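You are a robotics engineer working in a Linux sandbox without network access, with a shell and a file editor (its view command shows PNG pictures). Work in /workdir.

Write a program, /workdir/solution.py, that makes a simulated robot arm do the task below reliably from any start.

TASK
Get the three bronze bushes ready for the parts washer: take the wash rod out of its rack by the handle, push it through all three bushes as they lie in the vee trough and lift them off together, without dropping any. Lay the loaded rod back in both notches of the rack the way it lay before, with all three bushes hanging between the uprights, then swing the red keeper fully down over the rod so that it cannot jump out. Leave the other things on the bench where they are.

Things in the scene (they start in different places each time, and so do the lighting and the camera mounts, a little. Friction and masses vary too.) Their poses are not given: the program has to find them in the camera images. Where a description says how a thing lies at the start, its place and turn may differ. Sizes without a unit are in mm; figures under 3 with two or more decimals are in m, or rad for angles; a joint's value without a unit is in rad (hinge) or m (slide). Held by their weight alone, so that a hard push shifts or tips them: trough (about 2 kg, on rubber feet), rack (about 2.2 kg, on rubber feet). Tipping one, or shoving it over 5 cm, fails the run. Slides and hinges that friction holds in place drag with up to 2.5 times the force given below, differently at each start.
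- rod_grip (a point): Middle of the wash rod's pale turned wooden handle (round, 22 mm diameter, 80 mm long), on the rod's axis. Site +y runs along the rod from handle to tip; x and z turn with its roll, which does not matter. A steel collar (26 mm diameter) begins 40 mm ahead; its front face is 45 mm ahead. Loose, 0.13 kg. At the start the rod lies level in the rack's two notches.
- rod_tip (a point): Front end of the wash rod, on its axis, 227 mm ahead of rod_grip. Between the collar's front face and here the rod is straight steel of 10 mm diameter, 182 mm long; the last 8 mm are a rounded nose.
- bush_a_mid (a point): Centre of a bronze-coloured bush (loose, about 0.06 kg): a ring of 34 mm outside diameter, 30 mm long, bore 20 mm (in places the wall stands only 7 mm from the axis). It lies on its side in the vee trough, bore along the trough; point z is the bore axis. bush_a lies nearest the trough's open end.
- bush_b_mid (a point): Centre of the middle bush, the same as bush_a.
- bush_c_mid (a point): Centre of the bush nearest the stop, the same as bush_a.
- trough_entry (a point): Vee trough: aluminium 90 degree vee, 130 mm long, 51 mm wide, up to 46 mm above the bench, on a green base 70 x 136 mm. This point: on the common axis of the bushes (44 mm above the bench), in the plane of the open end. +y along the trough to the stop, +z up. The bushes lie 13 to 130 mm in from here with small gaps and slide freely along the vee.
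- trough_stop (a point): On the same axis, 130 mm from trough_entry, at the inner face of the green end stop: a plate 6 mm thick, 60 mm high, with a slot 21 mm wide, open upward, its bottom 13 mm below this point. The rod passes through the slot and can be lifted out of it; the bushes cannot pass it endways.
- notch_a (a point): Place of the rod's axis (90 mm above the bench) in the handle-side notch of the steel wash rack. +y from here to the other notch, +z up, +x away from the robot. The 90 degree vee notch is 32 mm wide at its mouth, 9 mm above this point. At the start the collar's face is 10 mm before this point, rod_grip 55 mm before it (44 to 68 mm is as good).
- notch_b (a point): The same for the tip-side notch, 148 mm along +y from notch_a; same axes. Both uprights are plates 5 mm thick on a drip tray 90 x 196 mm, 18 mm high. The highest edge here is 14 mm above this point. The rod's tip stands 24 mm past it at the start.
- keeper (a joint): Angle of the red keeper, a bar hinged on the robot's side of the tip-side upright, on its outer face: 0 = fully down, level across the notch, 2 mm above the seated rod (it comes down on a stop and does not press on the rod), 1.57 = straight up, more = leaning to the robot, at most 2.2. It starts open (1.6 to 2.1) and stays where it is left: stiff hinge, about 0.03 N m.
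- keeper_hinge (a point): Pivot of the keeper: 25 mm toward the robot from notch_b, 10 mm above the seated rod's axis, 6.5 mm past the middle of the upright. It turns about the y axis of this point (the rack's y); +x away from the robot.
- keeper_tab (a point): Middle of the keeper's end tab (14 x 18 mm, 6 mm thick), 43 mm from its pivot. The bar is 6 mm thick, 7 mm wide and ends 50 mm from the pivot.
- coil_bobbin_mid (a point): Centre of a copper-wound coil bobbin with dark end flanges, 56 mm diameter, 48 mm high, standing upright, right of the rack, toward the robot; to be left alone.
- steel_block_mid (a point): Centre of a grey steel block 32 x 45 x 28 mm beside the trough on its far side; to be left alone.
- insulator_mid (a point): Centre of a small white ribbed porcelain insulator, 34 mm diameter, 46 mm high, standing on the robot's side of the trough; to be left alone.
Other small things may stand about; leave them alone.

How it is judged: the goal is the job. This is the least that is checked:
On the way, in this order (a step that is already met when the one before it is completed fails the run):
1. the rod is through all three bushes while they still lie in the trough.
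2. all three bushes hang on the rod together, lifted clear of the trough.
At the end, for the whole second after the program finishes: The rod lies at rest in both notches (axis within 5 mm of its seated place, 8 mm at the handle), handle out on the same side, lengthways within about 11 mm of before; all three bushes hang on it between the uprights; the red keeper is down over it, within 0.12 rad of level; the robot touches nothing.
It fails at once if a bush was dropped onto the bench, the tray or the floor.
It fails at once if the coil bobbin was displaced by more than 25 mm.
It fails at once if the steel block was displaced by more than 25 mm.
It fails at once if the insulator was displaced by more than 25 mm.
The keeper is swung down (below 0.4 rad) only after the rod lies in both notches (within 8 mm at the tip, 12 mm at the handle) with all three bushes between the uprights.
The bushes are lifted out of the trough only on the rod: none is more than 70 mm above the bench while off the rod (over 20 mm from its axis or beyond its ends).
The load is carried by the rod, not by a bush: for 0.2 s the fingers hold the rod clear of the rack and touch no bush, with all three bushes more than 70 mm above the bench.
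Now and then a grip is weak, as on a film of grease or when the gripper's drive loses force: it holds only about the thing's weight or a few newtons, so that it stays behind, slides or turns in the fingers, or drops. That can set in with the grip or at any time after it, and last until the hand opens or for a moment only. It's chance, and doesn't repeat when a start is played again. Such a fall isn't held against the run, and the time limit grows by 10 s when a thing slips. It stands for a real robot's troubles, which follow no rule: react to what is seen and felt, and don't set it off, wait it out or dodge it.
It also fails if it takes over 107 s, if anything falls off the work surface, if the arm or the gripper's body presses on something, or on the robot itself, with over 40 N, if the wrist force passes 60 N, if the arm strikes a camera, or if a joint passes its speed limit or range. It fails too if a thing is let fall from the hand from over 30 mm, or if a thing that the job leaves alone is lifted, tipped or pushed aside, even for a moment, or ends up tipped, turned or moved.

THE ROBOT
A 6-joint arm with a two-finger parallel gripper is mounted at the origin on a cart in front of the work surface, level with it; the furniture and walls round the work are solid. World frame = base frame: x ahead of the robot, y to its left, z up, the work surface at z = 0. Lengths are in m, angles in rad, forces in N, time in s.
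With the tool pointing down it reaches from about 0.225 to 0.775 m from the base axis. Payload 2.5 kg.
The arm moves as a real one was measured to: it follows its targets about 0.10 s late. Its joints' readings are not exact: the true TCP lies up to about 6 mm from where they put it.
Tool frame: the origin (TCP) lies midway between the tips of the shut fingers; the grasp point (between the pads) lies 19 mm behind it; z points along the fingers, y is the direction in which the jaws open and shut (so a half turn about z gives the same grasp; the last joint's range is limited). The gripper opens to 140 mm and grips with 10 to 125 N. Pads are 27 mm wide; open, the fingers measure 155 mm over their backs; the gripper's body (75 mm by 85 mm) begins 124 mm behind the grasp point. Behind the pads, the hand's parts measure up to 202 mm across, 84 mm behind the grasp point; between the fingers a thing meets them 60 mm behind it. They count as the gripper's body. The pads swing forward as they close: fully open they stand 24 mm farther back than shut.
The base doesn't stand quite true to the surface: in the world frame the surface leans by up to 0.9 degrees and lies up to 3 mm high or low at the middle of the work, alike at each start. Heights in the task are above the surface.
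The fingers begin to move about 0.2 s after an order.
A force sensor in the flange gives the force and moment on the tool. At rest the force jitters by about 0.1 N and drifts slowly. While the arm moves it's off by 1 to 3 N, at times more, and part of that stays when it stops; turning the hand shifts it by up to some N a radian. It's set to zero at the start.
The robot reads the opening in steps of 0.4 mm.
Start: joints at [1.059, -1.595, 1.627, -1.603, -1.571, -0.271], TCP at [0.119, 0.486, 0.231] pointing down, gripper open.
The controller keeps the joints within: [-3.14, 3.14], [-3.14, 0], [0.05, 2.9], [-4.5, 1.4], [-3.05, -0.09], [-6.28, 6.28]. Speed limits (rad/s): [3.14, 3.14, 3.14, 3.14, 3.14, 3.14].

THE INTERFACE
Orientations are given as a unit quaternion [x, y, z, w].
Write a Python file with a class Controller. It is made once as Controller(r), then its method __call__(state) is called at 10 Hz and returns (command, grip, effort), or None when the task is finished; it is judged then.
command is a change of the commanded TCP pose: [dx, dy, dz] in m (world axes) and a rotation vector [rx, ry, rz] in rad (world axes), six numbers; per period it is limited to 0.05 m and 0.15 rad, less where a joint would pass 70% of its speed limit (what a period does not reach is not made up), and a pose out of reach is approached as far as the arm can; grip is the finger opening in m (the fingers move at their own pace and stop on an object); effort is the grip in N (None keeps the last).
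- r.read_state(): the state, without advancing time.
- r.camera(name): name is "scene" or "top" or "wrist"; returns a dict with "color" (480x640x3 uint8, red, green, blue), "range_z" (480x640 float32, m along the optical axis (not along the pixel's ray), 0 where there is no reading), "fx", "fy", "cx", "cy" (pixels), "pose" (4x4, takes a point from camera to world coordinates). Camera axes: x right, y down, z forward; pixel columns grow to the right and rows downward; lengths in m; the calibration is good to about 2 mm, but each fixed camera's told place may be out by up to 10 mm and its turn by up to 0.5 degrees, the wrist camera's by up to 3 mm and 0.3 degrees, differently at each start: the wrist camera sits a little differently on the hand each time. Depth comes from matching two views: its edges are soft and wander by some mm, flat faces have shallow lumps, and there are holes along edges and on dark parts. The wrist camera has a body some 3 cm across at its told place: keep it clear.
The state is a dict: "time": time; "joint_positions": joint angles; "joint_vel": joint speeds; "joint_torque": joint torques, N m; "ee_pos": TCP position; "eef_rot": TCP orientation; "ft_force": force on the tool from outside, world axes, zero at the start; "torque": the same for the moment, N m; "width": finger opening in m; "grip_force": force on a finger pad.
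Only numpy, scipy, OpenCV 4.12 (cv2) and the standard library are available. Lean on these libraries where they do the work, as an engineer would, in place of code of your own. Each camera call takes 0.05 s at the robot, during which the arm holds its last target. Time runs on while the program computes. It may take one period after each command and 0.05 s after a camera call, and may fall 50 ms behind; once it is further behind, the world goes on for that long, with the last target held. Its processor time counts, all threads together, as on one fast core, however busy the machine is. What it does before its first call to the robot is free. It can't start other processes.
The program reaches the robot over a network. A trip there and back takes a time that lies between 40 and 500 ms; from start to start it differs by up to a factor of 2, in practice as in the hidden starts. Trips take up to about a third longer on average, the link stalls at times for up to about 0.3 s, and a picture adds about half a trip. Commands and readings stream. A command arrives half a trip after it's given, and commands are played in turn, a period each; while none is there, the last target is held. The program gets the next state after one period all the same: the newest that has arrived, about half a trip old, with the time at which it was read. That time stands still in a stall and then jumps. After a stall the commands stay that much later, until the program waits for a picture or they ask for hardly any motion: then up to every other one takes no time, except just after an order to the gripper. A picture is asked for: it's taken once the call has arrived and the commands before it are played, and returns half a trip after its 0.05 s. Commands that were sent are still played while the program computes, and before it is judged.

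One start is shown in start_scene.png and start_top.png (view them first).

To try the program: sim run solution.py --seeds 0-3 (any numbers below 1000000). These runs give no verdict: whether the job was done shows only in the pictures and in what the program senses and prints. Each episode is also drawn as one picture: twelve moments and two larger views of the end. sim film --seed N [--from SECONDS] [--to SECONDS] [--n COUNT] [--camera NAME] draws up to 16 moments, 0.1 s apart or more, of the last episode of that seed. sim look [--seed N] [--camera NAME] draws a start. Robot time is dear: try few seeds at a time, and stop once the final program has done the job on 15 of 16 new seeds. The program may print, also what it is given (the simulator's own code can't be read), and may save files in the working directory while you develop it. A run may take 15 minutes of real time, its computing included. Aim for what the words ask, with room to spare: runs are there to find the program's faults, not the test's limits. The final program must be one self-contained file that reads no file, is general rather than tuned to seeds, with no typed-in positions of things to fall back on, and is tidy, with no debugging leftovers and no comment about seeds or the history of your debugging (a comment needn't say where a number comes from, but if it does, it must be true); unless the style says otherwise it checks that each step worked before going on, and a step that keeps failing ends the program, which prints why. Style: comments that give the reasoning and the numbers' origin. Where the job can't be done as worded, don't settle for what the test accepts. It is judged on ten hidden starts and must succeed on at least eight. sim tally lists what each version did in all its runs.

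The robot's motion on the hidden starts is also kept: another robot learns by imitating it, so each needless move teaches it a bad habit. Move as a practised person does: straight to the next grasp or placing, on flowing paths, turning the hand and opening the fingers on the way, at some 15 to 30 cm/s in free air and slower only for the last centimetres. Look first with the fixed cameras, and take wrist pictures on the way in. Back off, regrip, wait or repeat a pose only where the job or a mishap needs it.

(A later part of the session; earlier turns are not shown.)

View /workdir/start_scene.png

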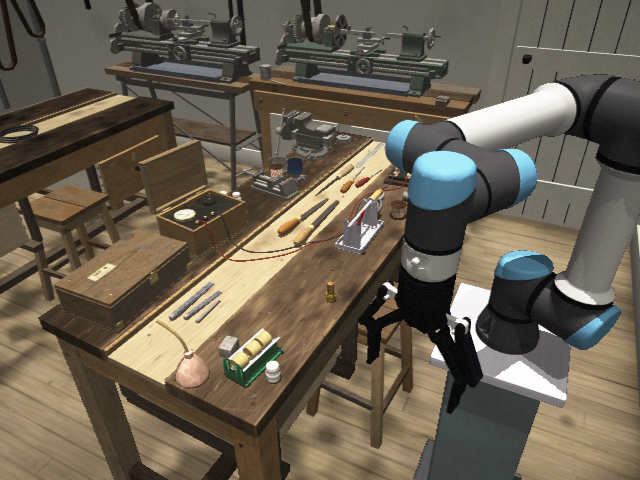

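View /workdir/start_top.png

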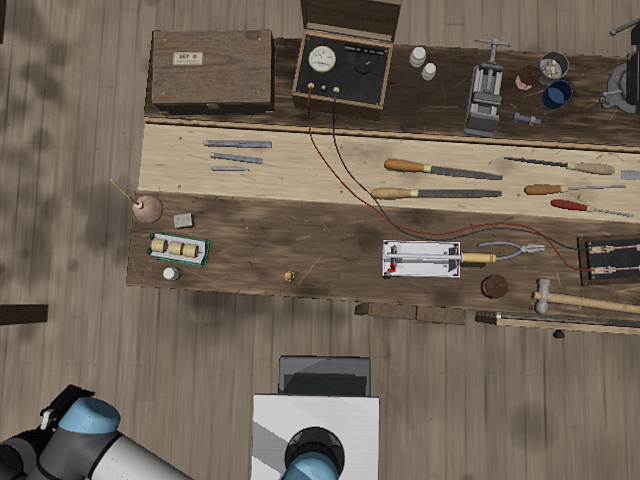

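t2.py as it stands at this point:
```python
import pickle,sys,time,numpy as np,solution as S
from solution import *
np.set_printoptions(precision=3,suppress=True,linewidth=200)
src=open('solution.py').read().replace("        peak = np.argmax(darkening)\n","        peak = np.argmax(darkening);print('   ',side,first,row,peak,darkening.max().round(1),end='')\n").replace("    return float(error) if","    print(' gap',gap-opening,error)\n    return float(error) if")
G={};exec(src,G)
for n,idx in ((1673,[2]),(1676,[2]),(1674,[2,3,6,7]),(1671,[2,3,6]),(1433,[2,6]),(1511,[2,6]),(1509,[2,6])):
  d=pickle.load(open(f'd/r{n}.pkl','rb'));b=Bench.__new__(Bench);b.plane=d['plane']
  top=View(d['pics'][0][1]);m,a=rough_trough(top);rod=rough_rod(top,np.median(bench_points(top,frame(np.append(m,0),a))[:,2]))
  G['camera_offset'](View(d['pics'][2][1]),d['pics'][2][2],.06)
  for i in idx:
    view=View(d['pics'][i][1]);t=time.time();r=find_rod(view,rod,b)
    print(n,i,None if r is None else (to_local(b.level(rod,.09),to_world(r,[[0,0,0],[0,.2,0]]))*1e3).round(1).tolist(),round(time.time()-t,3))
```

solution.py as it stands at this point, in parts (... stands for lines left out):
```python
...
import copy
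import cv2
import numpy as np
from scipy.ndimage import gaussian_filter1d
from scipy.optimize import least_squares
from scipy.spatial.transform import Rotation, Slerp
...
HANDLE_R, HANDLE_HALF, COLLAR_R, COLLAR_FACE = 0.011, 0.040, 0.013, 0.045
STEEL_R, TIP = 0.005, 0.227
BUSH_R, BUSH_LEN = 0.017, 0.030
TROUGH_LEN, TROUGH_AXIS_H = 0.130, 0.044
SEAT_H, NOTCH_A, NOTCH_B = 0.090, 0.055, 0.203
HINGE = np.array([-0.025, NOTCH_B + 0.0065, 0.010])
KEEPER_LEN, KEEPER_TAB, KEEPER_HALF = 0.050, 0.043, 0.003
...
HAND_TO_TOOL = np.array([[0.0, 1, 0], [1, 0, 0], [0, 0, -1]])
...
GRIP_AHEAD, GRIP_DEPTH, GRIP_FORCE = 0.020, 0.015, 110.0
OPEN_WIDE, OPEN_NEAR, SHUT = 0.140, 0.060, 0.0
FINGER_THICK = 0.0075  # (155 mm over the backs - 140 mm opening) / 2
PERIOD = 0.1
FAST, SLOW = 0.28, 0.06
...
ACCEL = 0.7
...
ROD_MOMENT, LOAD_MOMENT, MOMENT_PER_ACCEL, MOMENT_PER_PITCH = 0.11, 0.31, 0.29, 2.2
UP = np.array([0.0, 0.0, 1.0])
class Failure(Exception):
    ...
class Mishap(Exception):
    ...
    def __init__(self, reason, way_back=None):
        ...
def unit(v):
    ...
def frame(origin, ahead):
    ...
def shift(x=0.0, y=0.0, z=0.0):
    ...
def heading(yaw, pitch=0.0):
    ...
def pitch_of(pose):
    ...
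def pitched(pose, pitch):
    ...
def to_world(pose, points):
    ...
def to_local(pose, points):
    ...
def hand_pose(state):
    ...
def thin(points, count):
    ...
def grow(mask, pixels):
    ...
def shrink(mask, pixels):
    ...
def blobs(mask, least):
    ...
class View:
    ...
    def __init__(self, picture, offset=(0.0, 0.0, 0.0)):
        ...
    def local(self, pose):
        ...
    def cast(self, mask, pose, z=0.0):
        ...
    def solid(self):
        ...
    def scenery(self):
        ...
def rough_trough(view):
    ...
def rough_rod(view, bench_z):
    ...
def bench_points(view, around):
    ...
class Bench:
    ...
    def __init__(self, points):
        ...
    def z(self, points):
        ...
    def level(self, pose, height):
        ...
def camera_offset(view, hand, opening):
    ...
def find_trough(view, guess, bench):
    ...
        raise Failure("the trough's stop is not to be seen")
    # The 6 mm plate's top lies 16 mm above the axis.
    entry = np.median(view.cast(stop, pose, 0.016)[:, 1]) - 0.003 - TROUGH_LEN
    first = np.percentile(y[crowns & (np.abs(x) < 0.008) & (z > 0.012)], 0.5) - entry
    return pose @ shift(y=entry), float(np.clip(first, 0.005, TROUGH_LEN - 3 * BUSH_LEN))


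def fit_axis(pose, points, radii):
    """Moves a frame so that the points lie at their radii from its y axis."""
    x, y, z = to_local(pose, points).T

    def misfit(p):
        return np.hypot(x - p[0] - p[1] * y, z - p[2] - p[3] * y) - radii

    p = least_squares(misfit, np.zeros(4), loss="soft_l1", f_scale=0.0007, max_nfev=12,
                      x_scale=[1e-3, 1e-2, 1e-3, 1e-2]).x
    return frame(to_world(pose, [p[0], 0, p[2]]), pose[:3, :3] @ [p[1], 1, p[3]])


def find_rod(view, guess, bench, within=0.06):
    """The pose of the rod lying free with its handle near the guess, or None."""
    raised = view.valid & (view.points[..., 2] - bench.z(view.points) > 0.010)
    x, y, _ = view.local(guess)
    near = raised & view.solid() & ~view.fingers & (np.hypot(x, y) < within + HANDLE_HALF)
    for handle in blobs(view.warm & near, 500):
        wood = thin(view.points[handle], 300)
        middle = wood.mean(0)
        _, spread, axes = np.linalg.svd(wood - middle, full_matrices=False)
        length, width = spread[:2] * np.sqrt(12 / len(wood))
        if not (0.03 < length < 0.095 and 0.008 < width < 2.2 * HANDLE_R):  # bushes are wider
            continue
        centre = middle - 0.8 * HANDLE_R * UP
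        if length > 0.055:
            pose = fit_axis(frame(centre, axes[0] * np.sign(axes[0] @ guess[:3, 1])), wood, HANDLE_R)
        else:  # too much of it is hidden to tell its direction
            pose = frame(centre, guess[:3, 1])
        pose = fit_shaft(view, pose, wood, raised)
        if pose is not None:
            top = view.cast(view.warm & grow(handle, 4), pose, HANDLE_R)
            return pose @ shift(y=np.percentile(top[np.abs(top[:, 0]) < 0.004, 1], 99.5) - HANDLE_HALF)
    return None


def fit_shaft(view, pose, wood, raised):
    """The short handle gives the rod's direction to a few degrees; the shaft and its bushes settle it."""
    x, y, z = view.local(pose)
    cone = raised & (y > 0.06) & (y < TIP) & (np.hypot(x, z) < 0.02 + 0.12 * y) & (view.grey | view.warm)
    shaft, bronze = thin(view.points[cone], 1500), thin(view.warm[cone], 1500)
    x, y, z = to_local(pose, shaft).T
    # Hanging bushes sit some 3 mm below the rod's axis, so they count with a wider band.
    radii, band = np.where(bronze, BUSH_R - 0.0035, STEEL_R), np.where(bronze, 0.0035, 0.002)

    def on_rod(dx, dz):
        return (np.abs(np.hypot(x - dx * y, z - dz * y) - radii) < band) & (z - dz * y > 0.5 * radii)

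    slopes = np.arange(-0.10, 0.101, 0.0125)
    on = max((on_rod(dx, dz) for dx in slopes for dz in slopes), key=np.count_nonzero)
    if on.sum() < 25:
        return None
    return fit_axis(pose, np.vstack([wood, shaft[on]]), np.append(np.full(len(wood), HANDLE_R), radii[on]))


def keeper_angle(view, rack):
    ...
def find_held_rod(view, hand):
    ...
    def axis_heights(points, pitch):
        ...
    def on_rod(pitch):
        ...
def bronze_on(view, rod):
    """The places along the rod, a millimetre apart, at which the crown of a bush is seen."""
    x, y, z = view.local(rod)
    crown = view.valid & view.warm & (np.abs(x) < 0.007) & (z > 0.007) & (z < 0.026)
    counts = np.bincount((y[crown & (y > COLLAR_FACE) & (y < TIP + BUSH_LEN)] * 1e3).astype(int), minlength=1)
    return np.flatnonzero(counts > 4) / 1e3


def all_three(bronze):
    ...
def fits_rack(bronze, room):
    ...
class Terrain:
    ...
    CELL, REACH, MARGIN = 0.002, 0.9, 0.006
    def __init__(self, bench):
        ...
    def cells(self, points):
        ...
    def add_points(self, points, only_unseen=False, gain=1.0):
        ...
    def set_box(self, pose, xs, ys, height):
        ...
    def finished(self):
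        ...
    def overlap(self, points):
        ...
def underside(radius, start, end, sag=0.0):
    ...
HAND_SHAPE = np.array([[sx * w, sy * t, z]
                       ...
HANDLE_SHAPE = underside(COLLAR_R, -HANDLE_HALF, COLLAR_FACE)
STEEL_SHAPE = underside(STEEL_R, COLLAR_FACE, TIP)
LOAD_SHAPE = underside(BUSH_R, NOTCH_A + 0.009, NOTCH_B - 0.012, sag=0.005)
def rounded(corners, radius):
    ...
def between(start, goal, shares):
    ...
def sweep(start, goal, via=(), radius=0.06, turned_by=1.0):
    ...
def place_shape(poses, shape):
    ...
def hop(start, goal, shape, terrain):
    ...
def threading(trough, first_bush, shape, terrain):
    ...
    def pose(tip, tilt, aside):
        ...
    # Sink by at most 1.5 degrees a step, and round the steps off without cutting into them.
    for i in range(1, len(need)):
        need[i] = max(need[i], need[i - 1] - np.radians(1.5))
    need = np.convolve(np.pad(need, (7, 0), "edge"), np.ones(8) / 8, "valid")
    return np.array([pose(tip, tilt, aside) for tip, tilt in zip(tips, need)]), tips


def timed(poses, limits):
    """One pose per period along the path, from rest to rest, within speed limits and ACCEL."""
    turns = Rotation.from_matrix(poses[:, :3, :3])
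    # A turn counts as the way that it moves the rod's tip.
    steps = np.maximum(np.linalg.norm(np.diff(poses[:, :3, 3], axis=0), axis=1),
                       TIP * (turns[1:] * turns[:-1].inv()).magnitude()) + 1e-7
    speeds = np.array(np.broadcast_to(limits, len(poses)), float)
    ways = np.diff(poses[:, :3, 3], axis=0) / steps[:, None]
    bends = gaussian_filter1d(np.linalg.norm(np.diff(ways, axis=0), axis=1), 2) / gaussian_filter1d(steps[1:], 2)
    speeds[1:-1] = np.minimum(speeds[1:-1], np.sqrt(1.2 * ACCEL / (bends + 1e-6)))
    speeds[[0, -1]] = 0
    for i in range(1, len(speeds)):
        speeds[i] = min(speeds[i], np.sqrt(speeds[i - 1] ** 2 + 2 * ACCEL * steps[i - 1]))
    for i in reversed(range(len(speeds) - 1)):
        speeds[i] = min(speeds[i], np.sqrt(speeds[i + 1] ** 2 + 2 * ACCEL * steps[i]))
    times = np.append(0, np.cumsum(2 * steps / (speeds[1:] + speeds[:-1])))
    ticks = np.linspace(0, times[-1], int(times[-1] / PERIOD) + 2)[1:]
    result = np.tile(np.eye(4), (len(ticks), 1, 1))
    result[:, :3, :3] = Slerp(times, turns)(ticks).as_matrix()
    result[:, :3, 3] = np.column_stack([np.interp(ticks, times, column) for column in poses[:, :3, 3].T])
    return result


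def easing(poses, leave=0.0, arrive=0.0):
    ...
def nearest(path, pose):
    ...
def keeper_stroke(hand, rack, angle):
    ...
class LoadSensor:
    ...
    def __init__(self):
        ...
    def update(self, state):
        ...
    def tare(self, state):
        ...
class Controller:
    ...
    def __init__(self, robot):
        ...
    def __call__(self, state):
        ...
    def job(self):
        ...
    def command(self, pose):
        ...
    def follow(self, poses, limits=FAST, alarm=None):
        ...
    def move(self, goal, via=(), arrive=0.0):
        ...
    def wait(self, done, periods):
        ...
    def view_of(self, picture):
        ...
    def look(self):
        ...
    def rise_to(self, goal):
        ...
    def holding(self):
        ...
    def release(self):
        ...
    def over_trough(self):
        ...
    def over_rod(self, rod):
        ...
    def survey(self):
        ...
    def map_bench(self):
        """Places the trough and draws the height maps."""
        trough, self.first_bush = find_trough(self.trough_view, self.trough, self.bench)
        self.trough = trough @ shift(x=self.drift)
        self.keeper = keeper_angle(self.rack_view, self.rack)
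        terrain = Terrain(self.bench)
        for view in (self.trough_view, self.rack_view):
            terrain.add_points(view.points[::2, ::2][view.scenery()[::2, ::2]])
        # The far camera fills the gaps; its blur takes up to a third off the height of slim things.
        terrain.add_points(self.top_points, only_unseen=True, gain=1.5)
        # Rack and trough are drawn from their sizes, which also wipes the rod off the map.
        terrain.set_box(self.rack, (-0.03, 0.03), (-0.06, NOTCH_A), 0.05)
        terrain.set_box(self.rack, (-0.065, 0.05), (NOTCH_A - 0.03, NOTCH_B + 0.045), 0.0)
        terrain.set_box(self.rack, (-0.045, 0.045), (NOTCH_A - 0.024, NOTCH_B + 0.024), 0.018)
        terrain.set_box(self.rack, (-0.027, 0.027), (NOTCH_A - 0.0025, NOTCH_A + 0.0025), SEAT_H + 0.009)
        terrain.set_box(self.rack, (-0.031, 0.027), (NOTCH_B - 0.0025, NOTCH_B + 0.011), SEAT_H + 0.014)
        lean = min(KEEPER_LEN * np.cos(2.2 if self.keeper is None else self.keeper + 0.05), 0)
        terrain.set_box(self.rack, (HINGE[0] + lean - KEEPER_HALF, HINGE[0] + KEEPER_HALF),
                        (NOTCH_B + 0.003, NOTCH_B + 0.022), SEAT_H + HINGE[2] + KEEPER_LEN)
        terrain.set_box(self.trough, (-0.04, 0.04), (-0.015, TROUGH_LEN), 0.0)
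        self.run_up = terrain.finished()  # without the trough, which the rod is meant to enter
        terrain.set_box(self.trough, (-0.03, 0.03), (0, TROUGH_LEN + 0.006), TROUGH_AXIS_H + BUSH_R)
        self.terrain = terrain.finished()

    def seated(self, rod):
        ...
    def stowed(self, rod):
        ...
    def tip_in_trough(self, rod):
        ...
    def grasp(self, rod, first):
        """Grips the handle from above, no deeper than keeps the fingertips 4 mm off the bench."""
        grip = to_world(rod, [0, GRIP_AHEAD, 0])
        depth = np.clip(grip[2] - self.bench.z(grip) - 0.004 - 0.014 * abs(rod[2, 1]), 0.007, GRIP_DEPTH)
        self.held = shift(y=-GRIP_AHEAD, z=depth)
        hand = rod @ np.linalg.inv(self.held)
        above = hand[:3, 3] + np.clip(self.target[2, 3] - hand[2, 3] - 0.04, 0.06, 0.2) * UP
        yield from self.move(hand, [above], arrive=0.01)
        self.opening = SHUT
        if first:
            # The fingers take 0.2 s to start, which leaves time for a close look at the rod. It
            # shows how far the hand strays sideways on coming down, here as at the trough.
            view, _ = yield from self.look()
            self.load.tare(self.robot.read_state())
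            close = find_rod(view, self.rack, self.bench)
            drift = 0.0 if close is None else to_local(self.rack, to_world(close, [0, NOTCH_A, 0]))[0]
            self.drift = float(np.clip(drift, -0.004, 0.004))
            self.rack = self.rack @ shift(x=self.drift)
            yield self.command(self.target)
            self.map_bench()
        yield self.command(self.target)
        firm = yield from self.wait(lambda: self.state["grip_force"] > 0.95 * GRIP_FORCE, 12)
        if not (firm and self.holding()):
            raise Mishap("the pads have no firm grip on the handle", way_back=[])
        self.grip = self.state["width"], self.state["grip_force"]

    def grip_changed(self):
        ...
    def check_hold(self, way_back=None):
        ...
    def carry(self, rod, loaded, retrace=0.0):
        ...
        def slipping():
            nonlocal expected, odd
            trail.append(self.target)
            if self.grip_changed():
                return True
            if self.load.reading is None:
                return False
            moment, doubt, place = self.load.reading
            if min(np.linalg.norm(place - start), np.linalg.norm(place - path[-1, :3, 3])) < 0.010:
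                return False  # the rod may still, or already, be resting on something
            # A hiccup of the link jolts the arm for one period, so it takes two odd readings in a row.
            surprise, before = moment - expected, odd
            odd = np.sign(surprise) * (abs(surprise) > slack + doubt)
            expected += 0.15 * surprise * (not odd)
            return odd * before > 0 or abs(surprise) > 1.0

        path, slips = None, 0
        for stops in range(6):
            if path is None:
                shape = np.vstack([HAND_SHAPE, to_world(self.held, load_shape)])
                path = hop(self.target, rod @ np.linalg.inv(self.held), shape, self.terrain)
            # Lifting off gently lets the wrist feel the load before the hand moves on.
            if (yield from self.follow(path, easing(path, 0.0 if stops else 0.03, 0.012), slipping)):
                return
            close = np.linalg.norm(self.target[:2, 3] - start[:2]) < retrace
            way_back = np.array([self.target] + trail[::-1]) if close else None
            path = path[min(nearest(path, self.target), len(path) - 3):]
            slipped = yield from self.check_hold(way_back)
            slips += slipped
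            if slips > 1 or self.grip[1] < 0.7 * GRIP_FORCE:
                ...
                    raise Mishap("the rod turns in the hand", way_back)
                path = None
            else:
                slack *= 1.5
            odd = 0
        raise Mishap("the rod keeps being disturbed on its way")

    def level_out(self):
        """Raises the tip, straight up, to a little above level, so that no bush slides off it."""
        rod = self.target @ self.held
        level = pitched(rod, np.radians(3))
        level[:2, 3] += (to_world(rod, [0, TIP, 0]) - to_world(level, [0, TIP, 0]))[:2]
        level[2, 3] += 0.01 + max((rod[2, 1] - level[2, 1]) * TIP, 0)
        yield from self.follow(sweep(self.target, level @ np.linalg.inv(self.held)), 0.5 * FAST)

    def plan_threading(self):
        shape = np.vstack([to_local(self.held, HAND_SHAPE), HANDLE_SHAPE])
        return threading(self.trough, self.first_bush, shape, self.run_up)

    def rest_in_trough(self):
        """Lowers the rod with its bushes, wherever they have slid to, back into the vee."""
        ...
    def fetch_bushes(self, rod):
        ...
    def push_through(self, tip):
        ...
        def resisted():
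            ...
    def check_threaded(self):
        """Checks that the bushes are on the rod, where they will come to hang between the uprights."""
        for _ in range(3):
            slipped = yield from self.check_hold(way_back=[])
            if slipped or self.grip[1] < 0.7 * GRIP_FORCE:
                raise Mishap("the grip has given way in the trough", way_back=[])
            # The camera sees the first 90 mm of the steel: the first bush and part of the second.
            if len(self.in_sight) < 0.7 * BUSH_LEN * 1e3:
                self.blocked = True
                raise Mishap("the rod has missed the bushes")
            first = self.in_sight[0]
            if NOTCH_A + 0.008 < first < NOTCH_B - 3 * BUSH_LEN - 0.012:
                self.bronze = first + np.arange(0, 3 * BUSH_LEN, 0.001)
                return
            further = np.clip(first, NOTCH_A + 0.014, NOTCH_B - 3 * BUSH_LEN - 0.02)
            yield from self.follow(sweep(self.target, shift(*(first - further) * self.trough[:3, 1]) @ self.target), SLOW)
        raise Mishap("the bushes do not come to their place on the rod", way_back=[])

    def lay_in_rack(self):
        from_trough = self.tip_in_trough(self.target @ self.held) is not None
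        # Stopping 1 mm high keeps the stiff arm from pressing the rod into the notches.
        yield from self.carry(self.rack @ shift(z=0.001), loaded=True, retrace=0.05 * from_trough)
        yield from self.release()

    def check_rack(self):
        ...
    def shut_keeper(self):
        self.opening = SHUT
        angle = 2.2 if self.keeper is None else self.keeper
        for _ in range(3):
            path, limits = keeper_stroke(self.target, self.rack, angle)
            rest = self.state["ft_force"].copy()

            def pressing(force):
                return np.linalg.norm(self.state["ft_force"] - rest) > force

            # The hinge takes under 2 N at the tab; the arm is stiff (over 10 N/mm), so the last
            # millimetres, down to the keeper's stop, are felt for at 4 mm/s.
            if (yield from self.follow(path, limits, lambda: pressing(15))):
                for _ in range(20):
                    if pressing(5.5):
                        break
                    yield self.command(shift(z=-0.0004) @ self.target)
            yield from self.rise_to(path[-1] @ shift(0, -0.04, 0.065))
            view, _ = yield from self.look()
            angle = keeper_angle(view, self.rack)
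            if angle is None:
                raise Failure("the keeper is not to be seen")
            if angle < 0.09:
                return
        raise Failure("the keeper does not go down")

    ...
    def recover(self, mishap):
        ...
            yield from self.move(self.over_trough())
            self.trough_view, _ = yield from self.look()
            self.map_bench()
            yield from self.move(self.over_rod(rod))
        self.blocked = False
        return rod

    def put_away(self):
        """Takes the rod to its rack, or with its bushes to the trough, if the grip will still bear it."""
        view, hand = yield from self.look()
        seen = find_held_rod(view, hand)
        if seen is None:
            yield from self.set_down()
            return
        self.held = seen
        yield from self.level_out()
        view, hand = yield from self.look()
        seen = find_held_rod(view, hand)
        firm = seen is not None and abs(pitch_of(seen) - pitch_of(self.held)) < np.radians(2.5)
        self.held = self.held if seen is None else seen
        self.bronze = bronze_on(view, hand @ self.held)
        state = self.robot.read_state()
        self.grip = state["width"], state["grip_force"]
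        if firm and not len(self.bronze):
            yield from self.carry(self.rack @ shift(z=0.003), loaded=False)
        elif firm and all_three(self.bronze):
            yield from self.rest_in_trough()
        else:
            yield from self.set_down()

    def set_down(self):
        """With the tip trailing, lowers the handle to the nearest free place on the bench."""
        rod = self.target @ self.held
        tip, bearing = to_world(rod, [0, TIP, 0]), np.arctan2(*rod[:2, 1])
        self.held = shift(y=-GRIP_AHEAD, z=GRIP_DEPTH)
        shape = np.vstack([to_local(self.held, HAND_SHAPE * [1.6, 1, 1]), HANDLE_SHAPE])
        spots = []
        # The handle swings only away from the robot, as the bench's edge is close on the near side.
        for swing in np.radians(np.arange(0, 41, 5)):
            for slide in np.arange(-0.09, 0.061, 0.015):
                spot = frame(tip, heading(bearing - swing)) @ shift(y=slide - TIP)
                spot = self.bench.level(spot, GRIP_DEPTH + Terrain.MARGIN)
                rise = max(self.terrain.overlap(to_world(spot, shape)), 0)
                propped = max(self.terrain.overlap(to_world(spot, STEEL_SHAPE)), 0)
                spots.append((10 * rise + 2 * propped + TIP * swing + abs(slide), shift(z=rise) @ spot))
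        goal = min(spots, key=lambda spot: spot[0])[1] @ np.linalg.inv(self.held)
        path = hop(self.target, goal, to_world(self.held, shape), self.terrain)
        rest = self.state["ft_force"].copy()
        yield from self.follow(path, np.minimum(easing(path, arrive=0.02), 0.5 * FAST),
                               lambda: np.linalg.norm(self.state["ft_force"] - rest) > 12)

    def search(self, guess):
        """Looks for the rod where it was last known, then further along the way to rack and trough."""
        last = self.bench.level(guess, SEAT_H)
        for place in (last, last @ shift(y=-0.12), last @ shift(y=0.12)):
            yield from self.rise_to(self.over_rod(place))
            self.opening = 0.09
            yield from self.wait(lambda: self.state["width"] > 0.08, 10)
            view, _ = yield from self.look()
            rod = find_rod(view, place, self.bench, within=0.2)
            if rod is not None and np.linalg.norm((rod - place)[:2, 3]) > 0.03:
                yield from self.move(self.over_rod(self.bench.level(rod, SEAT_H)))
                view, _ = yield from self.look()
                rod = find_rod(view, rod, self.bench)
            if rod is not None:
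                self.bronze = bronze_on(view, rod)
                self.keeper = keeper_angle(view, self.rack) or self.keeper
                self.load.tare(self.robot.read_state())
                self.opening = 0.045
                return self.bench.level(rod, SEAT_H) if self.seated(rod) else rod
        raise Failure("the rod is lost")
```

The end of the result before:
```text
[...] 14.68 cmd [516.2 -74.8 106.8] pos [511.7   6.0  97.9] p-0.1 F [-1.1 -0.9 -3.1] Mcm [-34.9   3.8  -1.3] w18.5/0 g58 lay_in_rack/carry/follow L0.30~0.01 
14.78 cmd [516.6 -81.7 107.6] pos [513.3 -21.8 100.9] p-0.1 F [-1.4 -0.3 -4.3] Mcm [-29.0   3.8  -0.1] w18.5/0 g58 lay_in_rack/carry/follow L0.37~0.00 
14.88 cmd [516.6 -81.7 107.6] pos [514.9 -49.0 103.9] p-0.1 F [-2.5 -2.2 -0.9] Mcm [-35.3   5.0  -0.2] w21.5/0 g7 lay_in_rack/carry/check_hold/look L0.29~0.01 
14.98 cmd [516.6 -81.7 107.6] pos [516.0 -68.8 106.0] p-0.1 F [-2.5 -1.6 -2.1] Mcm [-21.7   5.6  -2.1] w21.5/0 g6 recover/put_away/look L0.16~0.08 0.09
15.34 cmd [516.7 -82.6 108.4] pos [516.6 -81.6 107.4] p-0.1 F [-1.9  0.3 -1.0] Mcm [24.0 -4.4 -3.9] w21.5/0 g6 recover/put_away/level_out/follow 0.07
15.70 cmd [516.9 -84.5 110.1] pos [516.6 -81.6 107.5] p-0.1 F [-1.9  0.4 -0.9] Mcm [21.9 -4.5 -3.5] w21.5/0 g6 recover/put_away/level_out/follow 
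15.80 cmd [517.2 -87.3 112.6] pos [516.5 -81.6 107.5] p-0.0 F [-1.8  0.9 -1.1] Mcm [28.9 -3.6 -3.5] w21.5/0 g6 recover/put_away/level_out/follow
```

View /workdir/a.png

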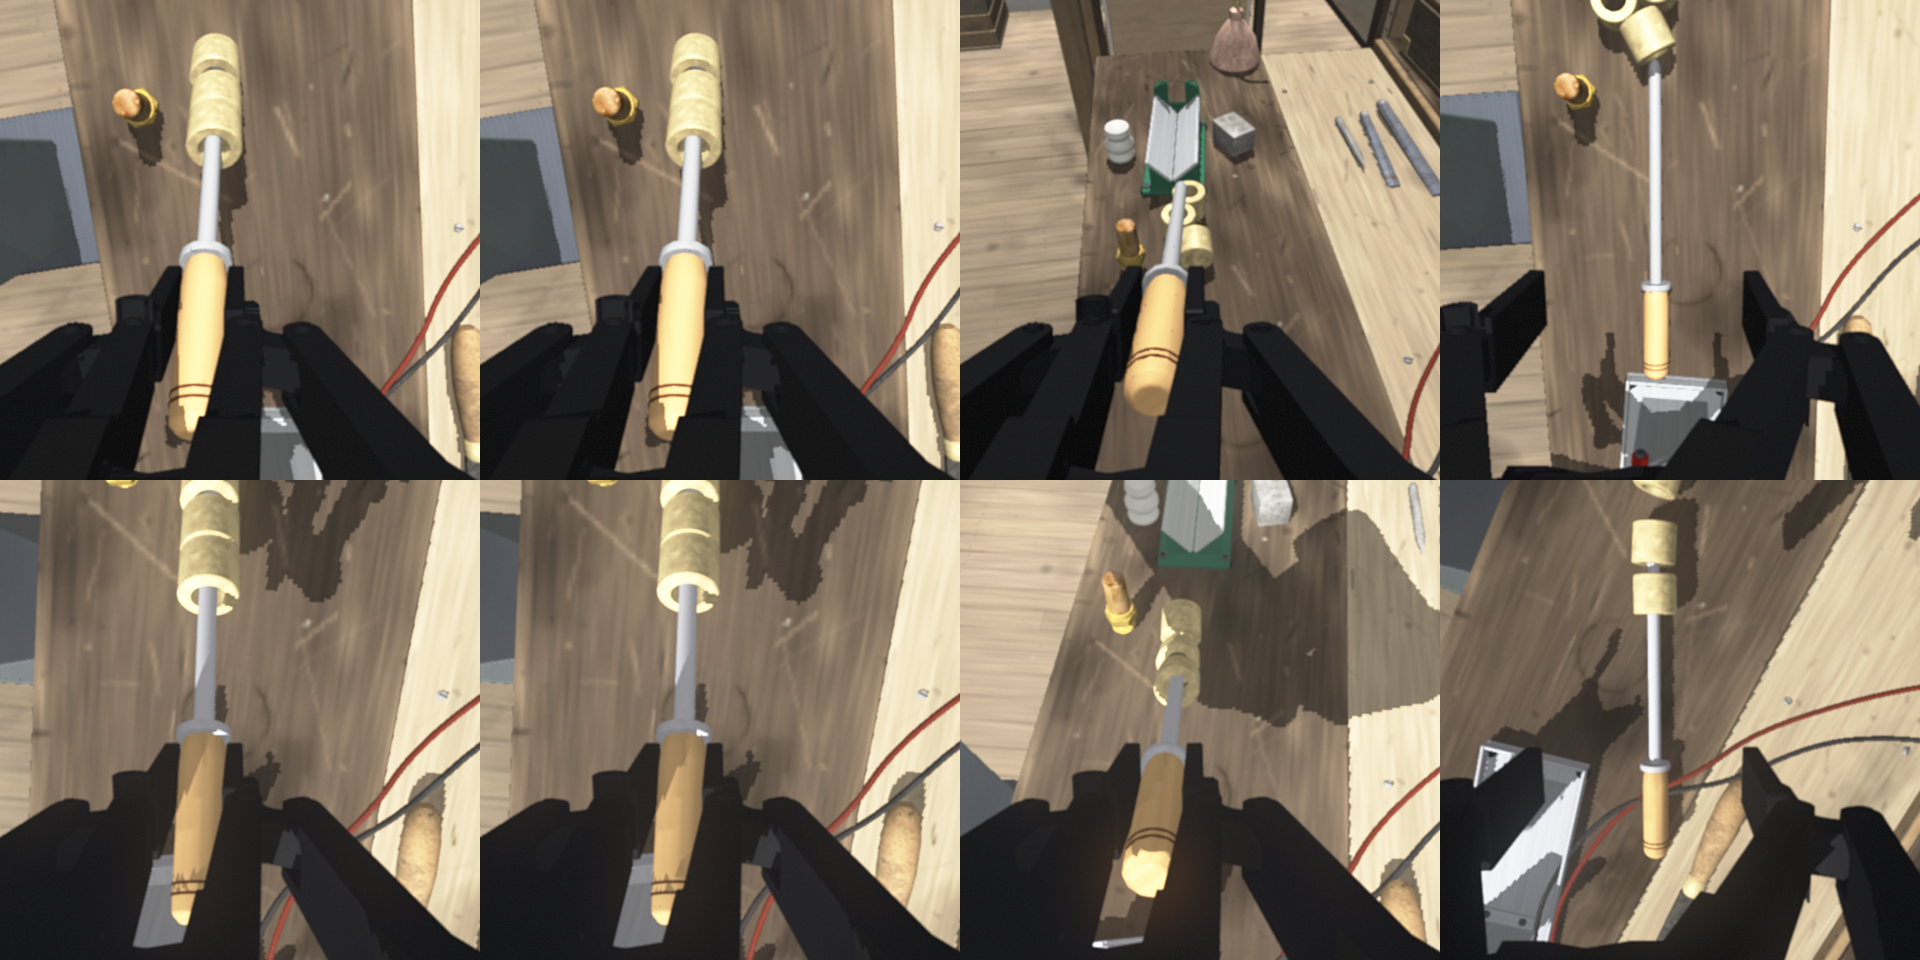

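```bash
cd /workdir; python3 - <<'E'
s=open('solution.py').read()
def rep(a,b):
    global s
    assert s.count(a)==1,a
    s=s.replace(a,b)
def between(a,b,new):
    global s
    i=s.index(a);j=s.index(b,i) if b else len(s)
    s=s[:i]+new+s[j:]
between("def fit_axis(","def find_rod(",'''def fit_axis(pose, points, radii):
    """Moves a frame so that the points lie at their radii from its y axis.

    Bushes have play on the rod, so their height against it is one more unknown."""
    x, y, z = to_local(pose, points).T
    loose = radii == BUSH_R

    def misfit(p):
        return np.append(np.hypot(x - p[0] - p[1] * y, z - p[2] - p[3] * y - p[4] * loose) - radii, p[4] + 0.002)

    p = least_squares(misfit, [0, 0, 0, 0, -0.002], loss="soft_l1", f_scale=0.0007, max_nfev=15,
                      x_scale=[1e-3, 1e-2, 1e-3, 1e-2, 1e-3]).x
    return frame(to_world(pose, [p[0], 0, p[2]]), pose[:3, :3] @ [p[1], 1, p[3]])


''')
between("    # Hanging bushes sit","    slopes = np","""    # Bushes hang up to 5 mm below the rod's axis, so they count with a wider band.
    radii, band = np.where(bronze, BUSH_R, STEEL_R), np.where(bronze, 0.004, 0.002)
    z = z + 0.0025 * bronze

    def on_rod(dx, dz):
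        return (np.abs(np.hypot(x - dx * y, z - dz * y) - radii) < band) & (z - dz * y > 0.5 * radii)

""")
rep("    cone = raised & (y > 0.06)","    cone = raised & (y > COLLAR_FACE + 0.004)")
between("    def level_out(","    def plan_threading",'''    def level_out(self):
        """Turns the rod about the grip to a little above level, so that no bush slides off it."""
        rod = self.target @ self.held
        level = pitched(rod @ shift(y=GRIP_AHEAD), np.radians(3)) @ shift(y=-GRIP_AHEAD)
        level[2, 3] += 0.005 + max((rod[2, 1] - level[2, 1]) * TIP, 0)  # the tip must not sink
        yield from self.follow(sweep(self.target, level @ np.linalg.inv(self.held)), 0.5 * FAST)

''')
between("        for _ in range(3):\n            slipped = yield","            # The camera sees the first 90",'''        for _ in range(3):
            rod = self.target @ self.held
            slipped = yield from self.check_hold(way_back=[])
            if self.grip[1] < 0.7 * GRIP_FORCE:
                raise Mishap("the grip has given way in the trough", way_back=[])
            if slipped:
                yield from self.follow(sweep(self.target, rod @ np.linalg.inv(self.held)), SLOW)
''')
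rep("        for _ in range(20):\n                    if pressing","        for _ in range(24):\n                    if pressing")
rep("shift(z=-0.0004)","shift(z=-0.0005)");rep("felt for at 4 mm/s","felt for at 5 mm/s")
between("    def put_away(",None,'''    def put_away(self):
        """Takes the rod to its rack, or with its bushes to the trough, if the grip will still bear it."""
        for trial in range(2):
            view, hand = yield from self.look()
            seen = find_held_rod(view, hand)
            state = self.robot.read_state()
            self.grip = state["width"], state["grip_force"]
            if seen is None:
                break
            stayed = abs(pitch_of(seen) - pitch_of(self.held)) < np.radians(2.5)
            self.held, self.bronze = seen, bronze_on(view, hand @ seen)
            # With the tip far down, lifting it would only tip the bushes off.
            if self.grip[1] < 0.7 * GRIP_FORCE or pitch_of(seen) < np.radians(-20):
                break
            if trial == 0:
                yield from self.level_out()
            elif stayed and len(self.bronze) < 10:
                yield from self.carry(self.rack @ shift(z=0.003), loaded=False)
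                return
            elif stayed and all_three(self.bronze):
                yield from self.rest_in_trough()
                return
        yield from self.set_down()

    def set_down(self):
        """Lowers the handle, on an arc round the resting tip, to the nearest free place on the bench."""
        rod = self.target @ self.held
        tip, bearing = to_world(rod, [0, TIP, 0]), np.arctan2(*rod[:2, 1])
        reach = self.target[:3, 3] + GRIP_DEPTH * UP - tip
        radius, slope = np.linalg.norm(reach), np.arcsin(unit(reach)[2])
        flat = np.arcsin((self.bench.z(tip) + GRIP_DEPTH + Terrain.MARGIN - tip[2]) / radius)
        self.held = shift(y=-GRIP_AHEAD, z=GRIP_DEPTH)
        shape = np.vstack([HAND_SHAPE * [1.6, 1, 1], to_world(self.held, HANDLE_SHAPE)])  # room to open
        shares = np.linspace(0, 1, 40)
        slopes = slope + (flat - slope) * shares ** 2
        # Dragging the tip back would strip the bushes off; pushing it on threads them more deeply.
        slides, ideal = (np.arange(0.015, 0.061, 0.015), 0.03) if len(self.bronze) > 10 else (np.arange(-0.09, 0.061, 0.015), 0)
        best = None
        # The handle swings only away from the robot, as the bench's edge is close on the near side.
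        for swing in np.radians(np.arange(0, 51, 7)):
            turning = between(self.target, frame(tip, heading(bearing - swing)), np.minimum(1.6 * shares, 1))
            aheads = heading(bearing - swing * np.minimum(1.6 * shares, 1), 0 * shares).T
            for slide in slides:
                path = turning.copy()
                path[:, :3, 3] = (tip + aheads * (slide * shares - radius * np.cos(slopes))[:, None]
                                  + np.outer(radius * np.sin(slopes) - GRIP_DEPTH, UP))
                overlap = self.terrain.overlap(place_shape(path, shape))
                blocked = np.flatnonzero(overlap > max(overlap[0], 0) + 0.004)
                free = max(blocked[0], 3) if len(blocked) else len(path)
                propped = max(self.terrain.overlap(to_world(path[-1] @ self.held, STEEL_SHAPE)), 0)
                cost = 10 * (path[free - 1, 2, 3] - path[-1, 2, 3]) + 2 * propped + radius * swing + abs(slide - ideal)
                if best is None or cost < best[0]:
                    best = cost, path[:free]
        path, rest = best[1], self.state["ft_force"].copy()
        # Should the grip have come back, turning the rod in the pads takes some 15 N at its tip.
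        yield from self.follow(path, np.minimum(easing(path, arrive=0.02), 0.4 * FAST),
                               lambda: np.linalg.norm(self.state["ft_force"] - rest) > 25)

    def search(self, guess):
        """Looks for the rod where it was last known, then further along the way to rack and trough."""
        last = self.bench.level(guess, SEAT_H)
        for place in (last, last @ shift(y=-0.12), last @ shift(y=0.12)):
            if self.target[2, 3] > 0.09:  # high enough to open wider, for a better view
                self.opening = 0.10
            yield from self.rise_to(self.over_rod(place))
            view, _ = yield from self.look()
            rod = find_rod(view, place, self.bench, within=0.2)
            if rod is not None and np.linalg.norm((rod - place)[:2, 3]) > 0.03:
                yield from self.move(self.over_rod(self.bench.level(rod, SEAT_H)))
                view, _ = yield from self.look()
                rod = find_rod(view, rod, self.bench)
            if rod is not None:
                self.bronze = bronze_on(view, rod)
                self.load.tare(self.robot.read_state())
                self.opening = 0.045
                return self.bench.level(rod, SEAT_H) if self.seated(rod) else rod
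        raise Failure("the rod is lost")
''')
rep('''    return np.flatnonzero(counts > 4) / 1e3
''','''    places = np.flatnonzero(counts > 4) / 1e3
    return places if len(places) >= 10 else places[:0]  # a few specks are no bush
''')
rep("elif stayed and len(self.bronze) < 10:","elif stayed and not len(self.bronze):")
rep("slides, ideal = (np.arange(0.015, 0.061, 0.015), 0.03) if len(self.bronze) > 10 else (np.arange(-0.09, 0.061, 0.015), 0)",
"least, ideal = (0.015, 0.03) if len(self.bronze) else (-0.09, 0.0)")
rep("for slide in slides:","for slide in np.arange(least, 0.061, 0.015):")
open('solution.py','w').write(s)
E
python3 t2.py | grep -v gap; python3 - <<'E'
import pickle
from solution import *
d=pickle.load(open('/workdir/d/r2187.pkl','rb'));b=Bench.__new__(Bench);b.plane=d['plane']
for i in (6,8):
  r=find_rod(View(d['pics'][i][1]),d['v']['trough']@shift(y=-.05),b);print(to_local(d['v']['trough'],to_world(r,[[0,0,0],[0,.2,0]])).round(4))
E
echo '{"in":"lay_in_rack","at":12,"len":999,"w":0.0215}' > fault.json; sim run dev.py --seeds 2,20| grep -v drawn
echo '{"in":"lay_in_rack","at":8,"len":3,"w":0.0215,"mask":1}' > fault.json; sim run dev.py --seeds 7| grep -v drawn
echo '{"in":"lay_in_rack","at":0,"len":999,"w":0.0215,"mask":1}' > fault.json; sim run dev.py --seeds 3| grep -v drawn; rm fault.json
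```

```text
1673 2 [[2.7, 6.3, -0.4], [-7.3, 206.0, 1.3]] 0.083
1676 2 [[0.8, -2.3, -0.4], [-6.5, 197.6, 1.4]] 0.062
1674 2 [[-4.9, -6.7, -1.1], [-6.6, 193.3, 0.6]] 0.081
1674 3 [[-7.0, -6.4, -0.8], [-8.8, 193.5, 1.4]] 0.064
1674 6 [[-5.1, -6.4, -1.5], [-7.3, 193.6, -0.5]] 0.057
1674 7 [[-5.6, -6.6, -1.2], [-7.3, 193.3, -0.1]] 0.063
1671 2 [[-3.9, -0.7, 0.2], [-8.3, 199.3, 1.3]] 0.066
1671 3 [[-4.6, -0.5, 1.2], [-9.3, 199.4, 2.5]] 0.061
1671 6 [[-3.2, -1.0, -0.2], [-7.6, 198.9, 0.9]] 0.063
1433 2 [[7.7, -11.7, -0.1], [-4.8, 187.9, 1.3]] 0.063
1433 6 [[8.0, -11.8, -0.4], [-4.5, 187.8, 0.7]] 0.059
1511 2 [[-1.1, 5.1, -0.3], [-4.9, 205.1, 1.2]] 0.05
1511 6 [[-0.7, 4.9, -0.4], [-4.9, 204.9, 0.1]] 0.047
1509 2 [[-4.1, -0.7, 0.2], [-8.8, 199.2, 0.8]] 0.058
1509 6 [[-3.6, -0.8, -4.8], [-7.2, 198.4, 13.4]] 0.065
[[ 0.0024 -0.0512 -0.0044]
 [ 0.0027  0.1488 -0.0033]]
[[ 0.0032 -0.054  -0.0045]
 [ 0.0024  0.146  -0.0033]]
seed 2: ran (37.09 s, 0.06 s of it while the program computed)
  peaks (forces smoothed over 0.04 s; joint_speed as a share of its limit): {'wrist_N': 17.23, 'joint_speed': 0.32}
  printed:
      rod [[-7.5, 52.2, -13.8], [-13.7, 200.0, -12.8]] z 0.081 bronze None
      rod [[-1.3, 55.8, 2.0], [-1.1, 203.8, 3.4]] z 0.083 bronze None
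      keeper 1.712
      tilt [-1. -1. -1. -1. -1. -1. -1. -1. -1. -0. -0.] yaw -1.0
      tilt [-1. -1. -1. -1. -1. -1. -1. -1. -1. -0. -0.] yaw -1.0
      held [-19.4  16.5] pitch 0.4 bronze None
      held [-19.4  16.5] pitch 0.4 bronze (62, array([0.067, 0.137]))
      held [-16.1  29.2] pitch -51.35 bronze (115, array([0.129, 0.253]))
    At 15.9 s: the rod has slipped in the hand
      held [-16.   29.2] pitch -51.38 bronze (114, array([0.131, 0.254]))
      rod [[1.0, 54.1, -76.9], [2.8, 202.1, -75.8]] z 0.003 bronze (96, array([0.102, 0.198]))
      tilt [-1. -1. -1. -1. -1. -1. -1. -1. -0. -0. -0.] yaw -1.0
      tilt [-1. -1. -1. -1. -1. -1. -1. -1. -0. -0. -0.] yaw -1.0
      held [-19.8  10. ] pitch -0.18 bronze (66, array([0.072, 0.139]))
      rod [[1.5, 55.1, 0.5], [1.2, 203.1, 1.7]] z 0.082 bronze (95, array([0.071, 0.167]))
      keeper 1.699
      keeper 0.035
    Done at 35.4 s
    side -0.0011 drift -0.0013 first 0.024000000000000007
    /workdir/d/r2311.pkl
seed 20: ran (31.14 s)
  peaks (forces smoothed over 0.04 s; joint_speed as a share of its limit): {'wrist_N': 13.13, 'joint_speed': 0.26}
  printed:
      rod [[0.7, 69.1, -6.9], [-2.1, 217.1, -6.5]] z 0.085 bronze None
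      rod [[-1.0, 55.6, 1.0], [-1.3, 203.6, 1.9]] z 0.086 bronze None
      keeper 1.775
      held [-19.2  15.3] pitch 0.19 bronze None
      held [-19.2  15.4] pitch 0.19 bronze (60, array([0.067, 0.137]))
      held [-20.   25.1] pitch -35.64 bronze (66, array([0.128, 0.193]))
    At 15.0 s: the rod has slipped in the hand
      held [-19.6  24.8] pitch -35.51 bronze (67, array([0.128, 0.194]))
      rod [[1.2, 49.8, -76.7], [1.6, 197.8, -75.6]] z 0.007 bronze (93, array([0.101, 0.194]))
      rod [[1.3, 54.8, 0.2], [1.2, 202.8, 0.8]] z 0.085 bronze (92, array([0.101, 0.194]))
      keeper 1.76
      keeper 0.008
    Done at 29.5 s
    side -0.0007 drift -0.0010 first 0.017844700678689318
    /workdir/d/r2314.pkl
2 run
seed 7: ran (23.08 s)
  peaks (forces smoothed over 0.04 s; joint_speed as a share of its limit): {'wrist_N': 6.89, 'joint_speed': 0.24}
  printed:
      rod [[-1.6, 60.2, -1.3], [-5.1, 208.2, -0.7]] z 0.085 bronze None
      rod [[-1.8, 55.8, 0.3], [-1.6, 203.8, 1.3]] z 0.085 bronze None
      keeper 1.64
      held [-19.3  15.6] pitch 0.14 bronze None
      held [-19.3  15.7] pitch 0.12 bronze (61, array([0.067, 0.137]))
      held [-18.4  22.1] pitch -24.72 bronze None
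    At 15.6 s: the rod has slipped in the hand
      held [-18.4  22.1] pitch -24.64 bronze None
      rod [[2.8, 57.5, -77.4], [4.0, 205.5, -76.8]] z 0.007 bronze (44, array([0.205, 0.256]))
    Stopped at 21.6 s: a bush has come off the rod
    side 0.0005 drift -0.0018 first 0.017589186826915543
    /workdir/d/r2348.pkl
1 run
seed 3: ran (32.25 s, 0.05 s of it while the program computed)
  peaks (forces smoothed over 0.04 s; joint_speed as a share of its limit): {'wrist_N': 17.34, 'joint_speed': 0.26}
  printed:
      rod [[-4.8, 65.3, -7.5], [-11.9, 213.2, -6.9]] z 0.085 bronze None
      rod [[-1.0, 56.4, 1.0], [-1.2, 204.4, 2.3]] z 0.086 bronze None
      keeper 1.555
      held [-18.9  15.2] pitch 0.29 bronze None
      held [-18.9  15. ] pitch 0.45 bronze (60, array([0.066, 0.137]))
      held [-18.2  22.8] pitch -24.09 bronze (61, array([0.103, 0.163]))
    At 14.8 s: the rod has slipped in the hand
      rod [[1.0, 55.3, -50.6], [1.3, 203.3, -50.5]] z 0.033 bronze (95, array([0.084, 0.18 ]))
      held [-19.5  14.6] pitch 0.23 bronze (52, array([0.084, 0.137]))
      rod [[0.9, 54.9, 0.1], [0.5, 202.9, 1.0]] z 0.085 bronze (93, array([0.085, 0.179]))
      keeper 1.551
      keeper 0.021
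    Done at 30.5 s
    side -0.0004 drift -0.0010 first 0.034189069649124146
    /workdir/d/r2371.pkl
1 run
```

```bash
cd /workdir; python3 - <<'E'
s=open('solution.py').read()
def rep(a,b):
    global s
    assert s.count(a)==1,a
    s=s.replace(a,b)
def between(a,b,new):
    global s
    i=s.index(a);j=s.index(b,i) if b else len(s)
    s=s[:i]+new+s[j:]
between("    def put_away(","    def set_down(",'''    def put_away(self):
        """Takes a bare rod back to its rack if the grip will still bear it; else sets the rod down."""
        for trial in range(2):
            view, hand = yield from self.look()
            seen = find_held_rod(view, hand)
            self.note_grip()
            if seen is None:
                break
            stayed = abs(pitch_of(seen) - pitch_of(self.held)) < np.radians(2.5)
            self.held = seen
            # Lifting a drooping tip would spill the bushes; far down, the handle would meet the palm.
            if len(self.bronze) or self.grip_weak() or pitch_of(seen) < np.radians(-20):
                break
            if trial == 0:
                yield from self.level_out()
            elif stayed:
                yield from self.carry(self.rack @ shift(z=0.003), loaded=False)
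                return
        yield from self.set_down()

''')
rep('''        self.grip = self.state["width"], self.state["grip_force"]

''','''        self.note_grip()

    def note_grip(self):
        state = self.robot.read_state()
        self.grip = state["width"], state["grip_force"]

    def grip_weak(self):
        return self.grip[1] < 0.7 * GRIP_FORCE

''')
rep('''        state = self.robot.read_state()
        self.grip = state["width"], state["grip_force"]
        if seen is None:
            raise''','''        self.note_grip()
        if seen is None:
            raise''')
rep("if slips > 1 or self.grip[1] < 0.7 * GRIP_FORCE:","if slips > 1 or self.grip_weak():")
rep("            if self.grip[1] < 0.7 * GRIP_FORCE:\n","            if self.grip_weak():\n")
between("def timed(","    ways = np.diff",'''def path_steps(poses):
    """The lengths of a path's steps; a turn counts as the way that it moves the rod's tip."""
    turns = Rotation.from_matrix(poses[:, :3, :3])
    return np.maximum(np.linalg.norm(np.diff(poses[:, :3, 3], axis=0), axis=1),
                      TIP * (turns[1:] * turns[:-1].inv()).magnitude())


def timed(poses, limits):
    """One pose per period along the path, from rest to rest, within speed limits and ACCEL."""
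    moving = np.append(True, path_steps(poses) > 1e-6)
    speeds = np.broadcast_to(limits, len(poses))[moving].astype(float)
    if len(speeds) < 3:
        poses, speeds = between(poses[0], poses[-1], np.linspace(0, 1, 5)), np.full(5, speeds.min())
    else:
        poses = poses[moving]
    steps = path_steps(poses) + 1e-7
''')
rep("Slerp(times, turns)(ticks)","Slerp(times, Rotation.from_matrix(poses[:, :3, :3]))(ticks)")
rep('''            return pose @ shift(y=np.percentile(top[np.abs(top[:, 0]) < 0.004, 1], 99.5) - HANDLE_HALF)
''','''            ridge = top[np.abs(top[:, 0]) < 0.004, 1]
            if len(ridge):
                return pose @ shift(y=np.percentile(ridge, 99.5) - HANDLE_HALF)
''')
rep('''        # Stopping 1 mm high''','''        if pitch_of(self.target @ self.held) < np.radians(-3):
            yield from self.level_out()
        # Stopping 1 mm high''')
rep("        self.terrain = terrain.finished()\n","        self.terrain = terrain.finished()\n")
open('solution.py','w').write(s)
E
r(){ echo "== $1"; echo "$1" > fault.json; sim run dev.py --seeds $2| grep -v 'drawn\|keeper [0-9N]\|tilt'; rm fault.json; }
r '{"in":"fetch_bushes/carry","at":11,"len":999,"w":0.04}' 8,12
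r '{"in":"push_through/follow","at":0,"len":999,"w":0.0217,"mask":1}' 9
r '{"in":"push_through/follow","at":12,"len":999,"w":0.0217}' 11
r '{"in":"fetch_bushes/carry","at":8,"len":999,"w":0.0217,"mask":1}' 6,14
```

```text
== {"in":"fetch_bushes/carry","at":11,"len":999,"w":0.04}
seed 8: ran (32.01 s, 0.07 s of it while the program computed)
  peaks (forces smoothed over 0.04 s; joint_speed as a share of its limit): {'wrist_N': 17.22, 'joint_speed': 0.26}
  printed:
      rod [[1.8, 64.4, -8.0], [-1.9, 212.4, -7.1]] z 0.085 bronze None
      rod [[-1.6, 54.5, 0.1], [-1.2, 202.5, 1.3]] z 0.086 bronze None
      held None
    At 9.7 s: the rod is no longer in the hand
      rod [[11.1, 21.5, -78.0], [-4.8, 168.6, -83.9]] z 0.01 bronze None
      rod [[-0.5, 55.2, 0.3], [-0.0, 203.2, 0.1]] z 0.01 bronze None
      held [-20.5   8.7] pitch -0.06 bronze None
      held [-20.4   8.8] pitch 0.09 bronze (65, array([0.067, 0.14 ]))
      rod [[1.3, 54.5, -0.8], [1.3, 202.5, 0.2]] z 0.085 bronze (94, array([0.066, 0.178]))
    Done at 30.2 s
    side 0.0005 drift -0.0016 first 0.01784479583640125
    /workdir/d/r2411.pkl
seed 12: ran (16.24 s, 0.07 s of it while the program computed)
  peaks (forces smoothed over 0.04 s; joint_speed as a share of its limit): {'wrist_N': 8.43, 'joint_speed': 0.42}
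  printed:
      rod [[-1.1, 50.9, -3.0], [-8.2, 198.7, -2.2]] z 0.087 bronze None
      rod [[-1.0, 55.7, -0.1], [-0.5, 203.7, 1.3]] z 0.088 bronze None
      held None
    At 8.8 s: the rod is no longer in the hand
      rod None
      rod [[38.2, 157.4, 2.7], [6.2, 279.9, -73.9]] z 0.119 bronze None
      rod [[1.3, 55.4, -0.8], [1.1, 203.4, -1.0]] z 0.118 bronze (17, array([0.24 , 0.256]))
    Stopped at 14.8 s: a bush has come off the rod
    side 0.0003 drift -0.0010 first 0.01718707578817305
    /workdir/d/r2412.pkl
2 run
== {"in":"push_through/follow","at":0,"len":999,"w":0.0217,"mask":1}
seed 9: ran (36.71 s)
  peaks (forces smoothed over 0.04 s; joint_speed as a share of its limit): {'wrist_N': 17.23, 'joint_speed': 0.25}
  printed:
      rod [[-11.1, 55.1, -3.6], [-18.9, 202.8, -2.2]] z 0.086 bronze None
      rod [[-1.8, 54.9, -0.1], [-1.2, 202.9, 1.5]] z 0.086 bronze None
      held [-19.8  14.7] pitch 0.41 bronze None
      held [-20.3  17.3] pitch -5.65 bronze None
      held [-20.   19.1] pitch -10.98 bronze None
    At 13.0 s: the rod turns in the hand
      held [-20.   19.1] pitch -11.14 bronze None
      held [-19.5  22.4] pitch -21.17 bronze None
      rod [[1.8, 55.4, -77.3], [1.4, 203.3, -83.1]] z 0.011 bronze None
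      held [-21.1   8.3] pitch -0.1 bronze None
      held [-21.    8.2] pitch 0.01 bronze (50, array([0.087, 0.141]))
      rod [[1.4, 54.5, -0.8], [1.1, 202.5, 0.3]] z 0.086 bronze (92, array([0.086, 0.183]))
      keeper -0.006
    Done at 34.9 s
    side -0.0016 drift -0.0018 first 0.017127122611557105
    /workdir/d/r2447.pkl
1 run
== {"in":"push_through/follow","at":12,"len":999,"w":0.0217}
seed 11: ran (30.61 s)
  peaks (forces smoothed over 0.04 s; joint_speed as a share of its limit): {'wrist_N': 19.72, 'joint_speed': 0.25}
  printed:
      rod [[10.3, 59.2, -6.2], [5.2, 207.1, -5.5]] z 0.083 bronze None
      rod [[-1.9, 55.5, 0.6], [-1.8, 203.5, 2.1]] z 0.083 bronze None
      held [-19.7  15.6] pitch 0.34 bronze None
      held [-19.7  16.6] pitch -1.43 bronze None
      held [-19.6  16.5] pitch -2.34 bronze (66, array([0.067, 0.14 ]))
    At 14.4 s: the grip has given way in the trough
      rod [[1.7, 54.6, -50.4], [2.4, 202.6, -50.0]] z 0.031 bronze (96, array([0.065, 0.176]))
      held [-20.   15.2] pitch -0.06 bronze (60, array([0.07 , 0.138]))
      rod [[1.5, 55.3, -0.5], [1.8, 203.3, 0.9]] z 0.082 bronze (94, array([0.07 , 0.179]))
    Done at 28.9 s
    side -0.0015 drift -0.0019 first 0.016463120865698844
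    /workdir/d/r2468.pkl
1 run
== {"in":"fetch_bushes/carry","at":8,"len":999,"w":0.0217,"mask":1}
seed 6: stopped at 12.73 s: the force at the wrist passed 60 N (12.73 s, 0.07 s of it while the program computed)
  peaks (forces smoothed over 0.04 s; joint_speed as a share of its limit): {'wrist_N': 62.85, 'joint_speed': 0.24}
  printed:
      rod [[-2.9, 59.5, -1.3], [-5.2, 207.4, -0.7]] z 0.086 bronze None
      rod [[-1.1, 56.0, 0.8], [-1.5, 203.9, 2.0]] z 0.087 bronze None
      held [-18.6  18.4] pitch -12.31 bronze None
    At 8.8 s: the rod has slipped in the hand
      held [-18.6  18.4] pitch -12.25 bronze None
      held [-16.2  26.5] pitch -40.94 bronze None
seed 14: ran (8.37 s, 0.08 s of it while the program computed)
  peaks (forces smoothed over 0.04 s; joint_speed as a share of its limit): {'wrist_N': 5.35, 'joint_speed': 0.28}
  printed:
      rod [[-0.6, 46.4, -3.5], [-3.6, 194.3, -2.6]] z 0.084 bronze None
      rod [[-1.3, 55.3, 1.8], [-1.2, 203.3, 3.1]] z 0.085 bronze None
    Stopped at 6.9 s: the trough's stop is not to be seen
    side -0.0009 drift -0.0013 first None
    /workdir/d/r2491.pkl
2 run
```

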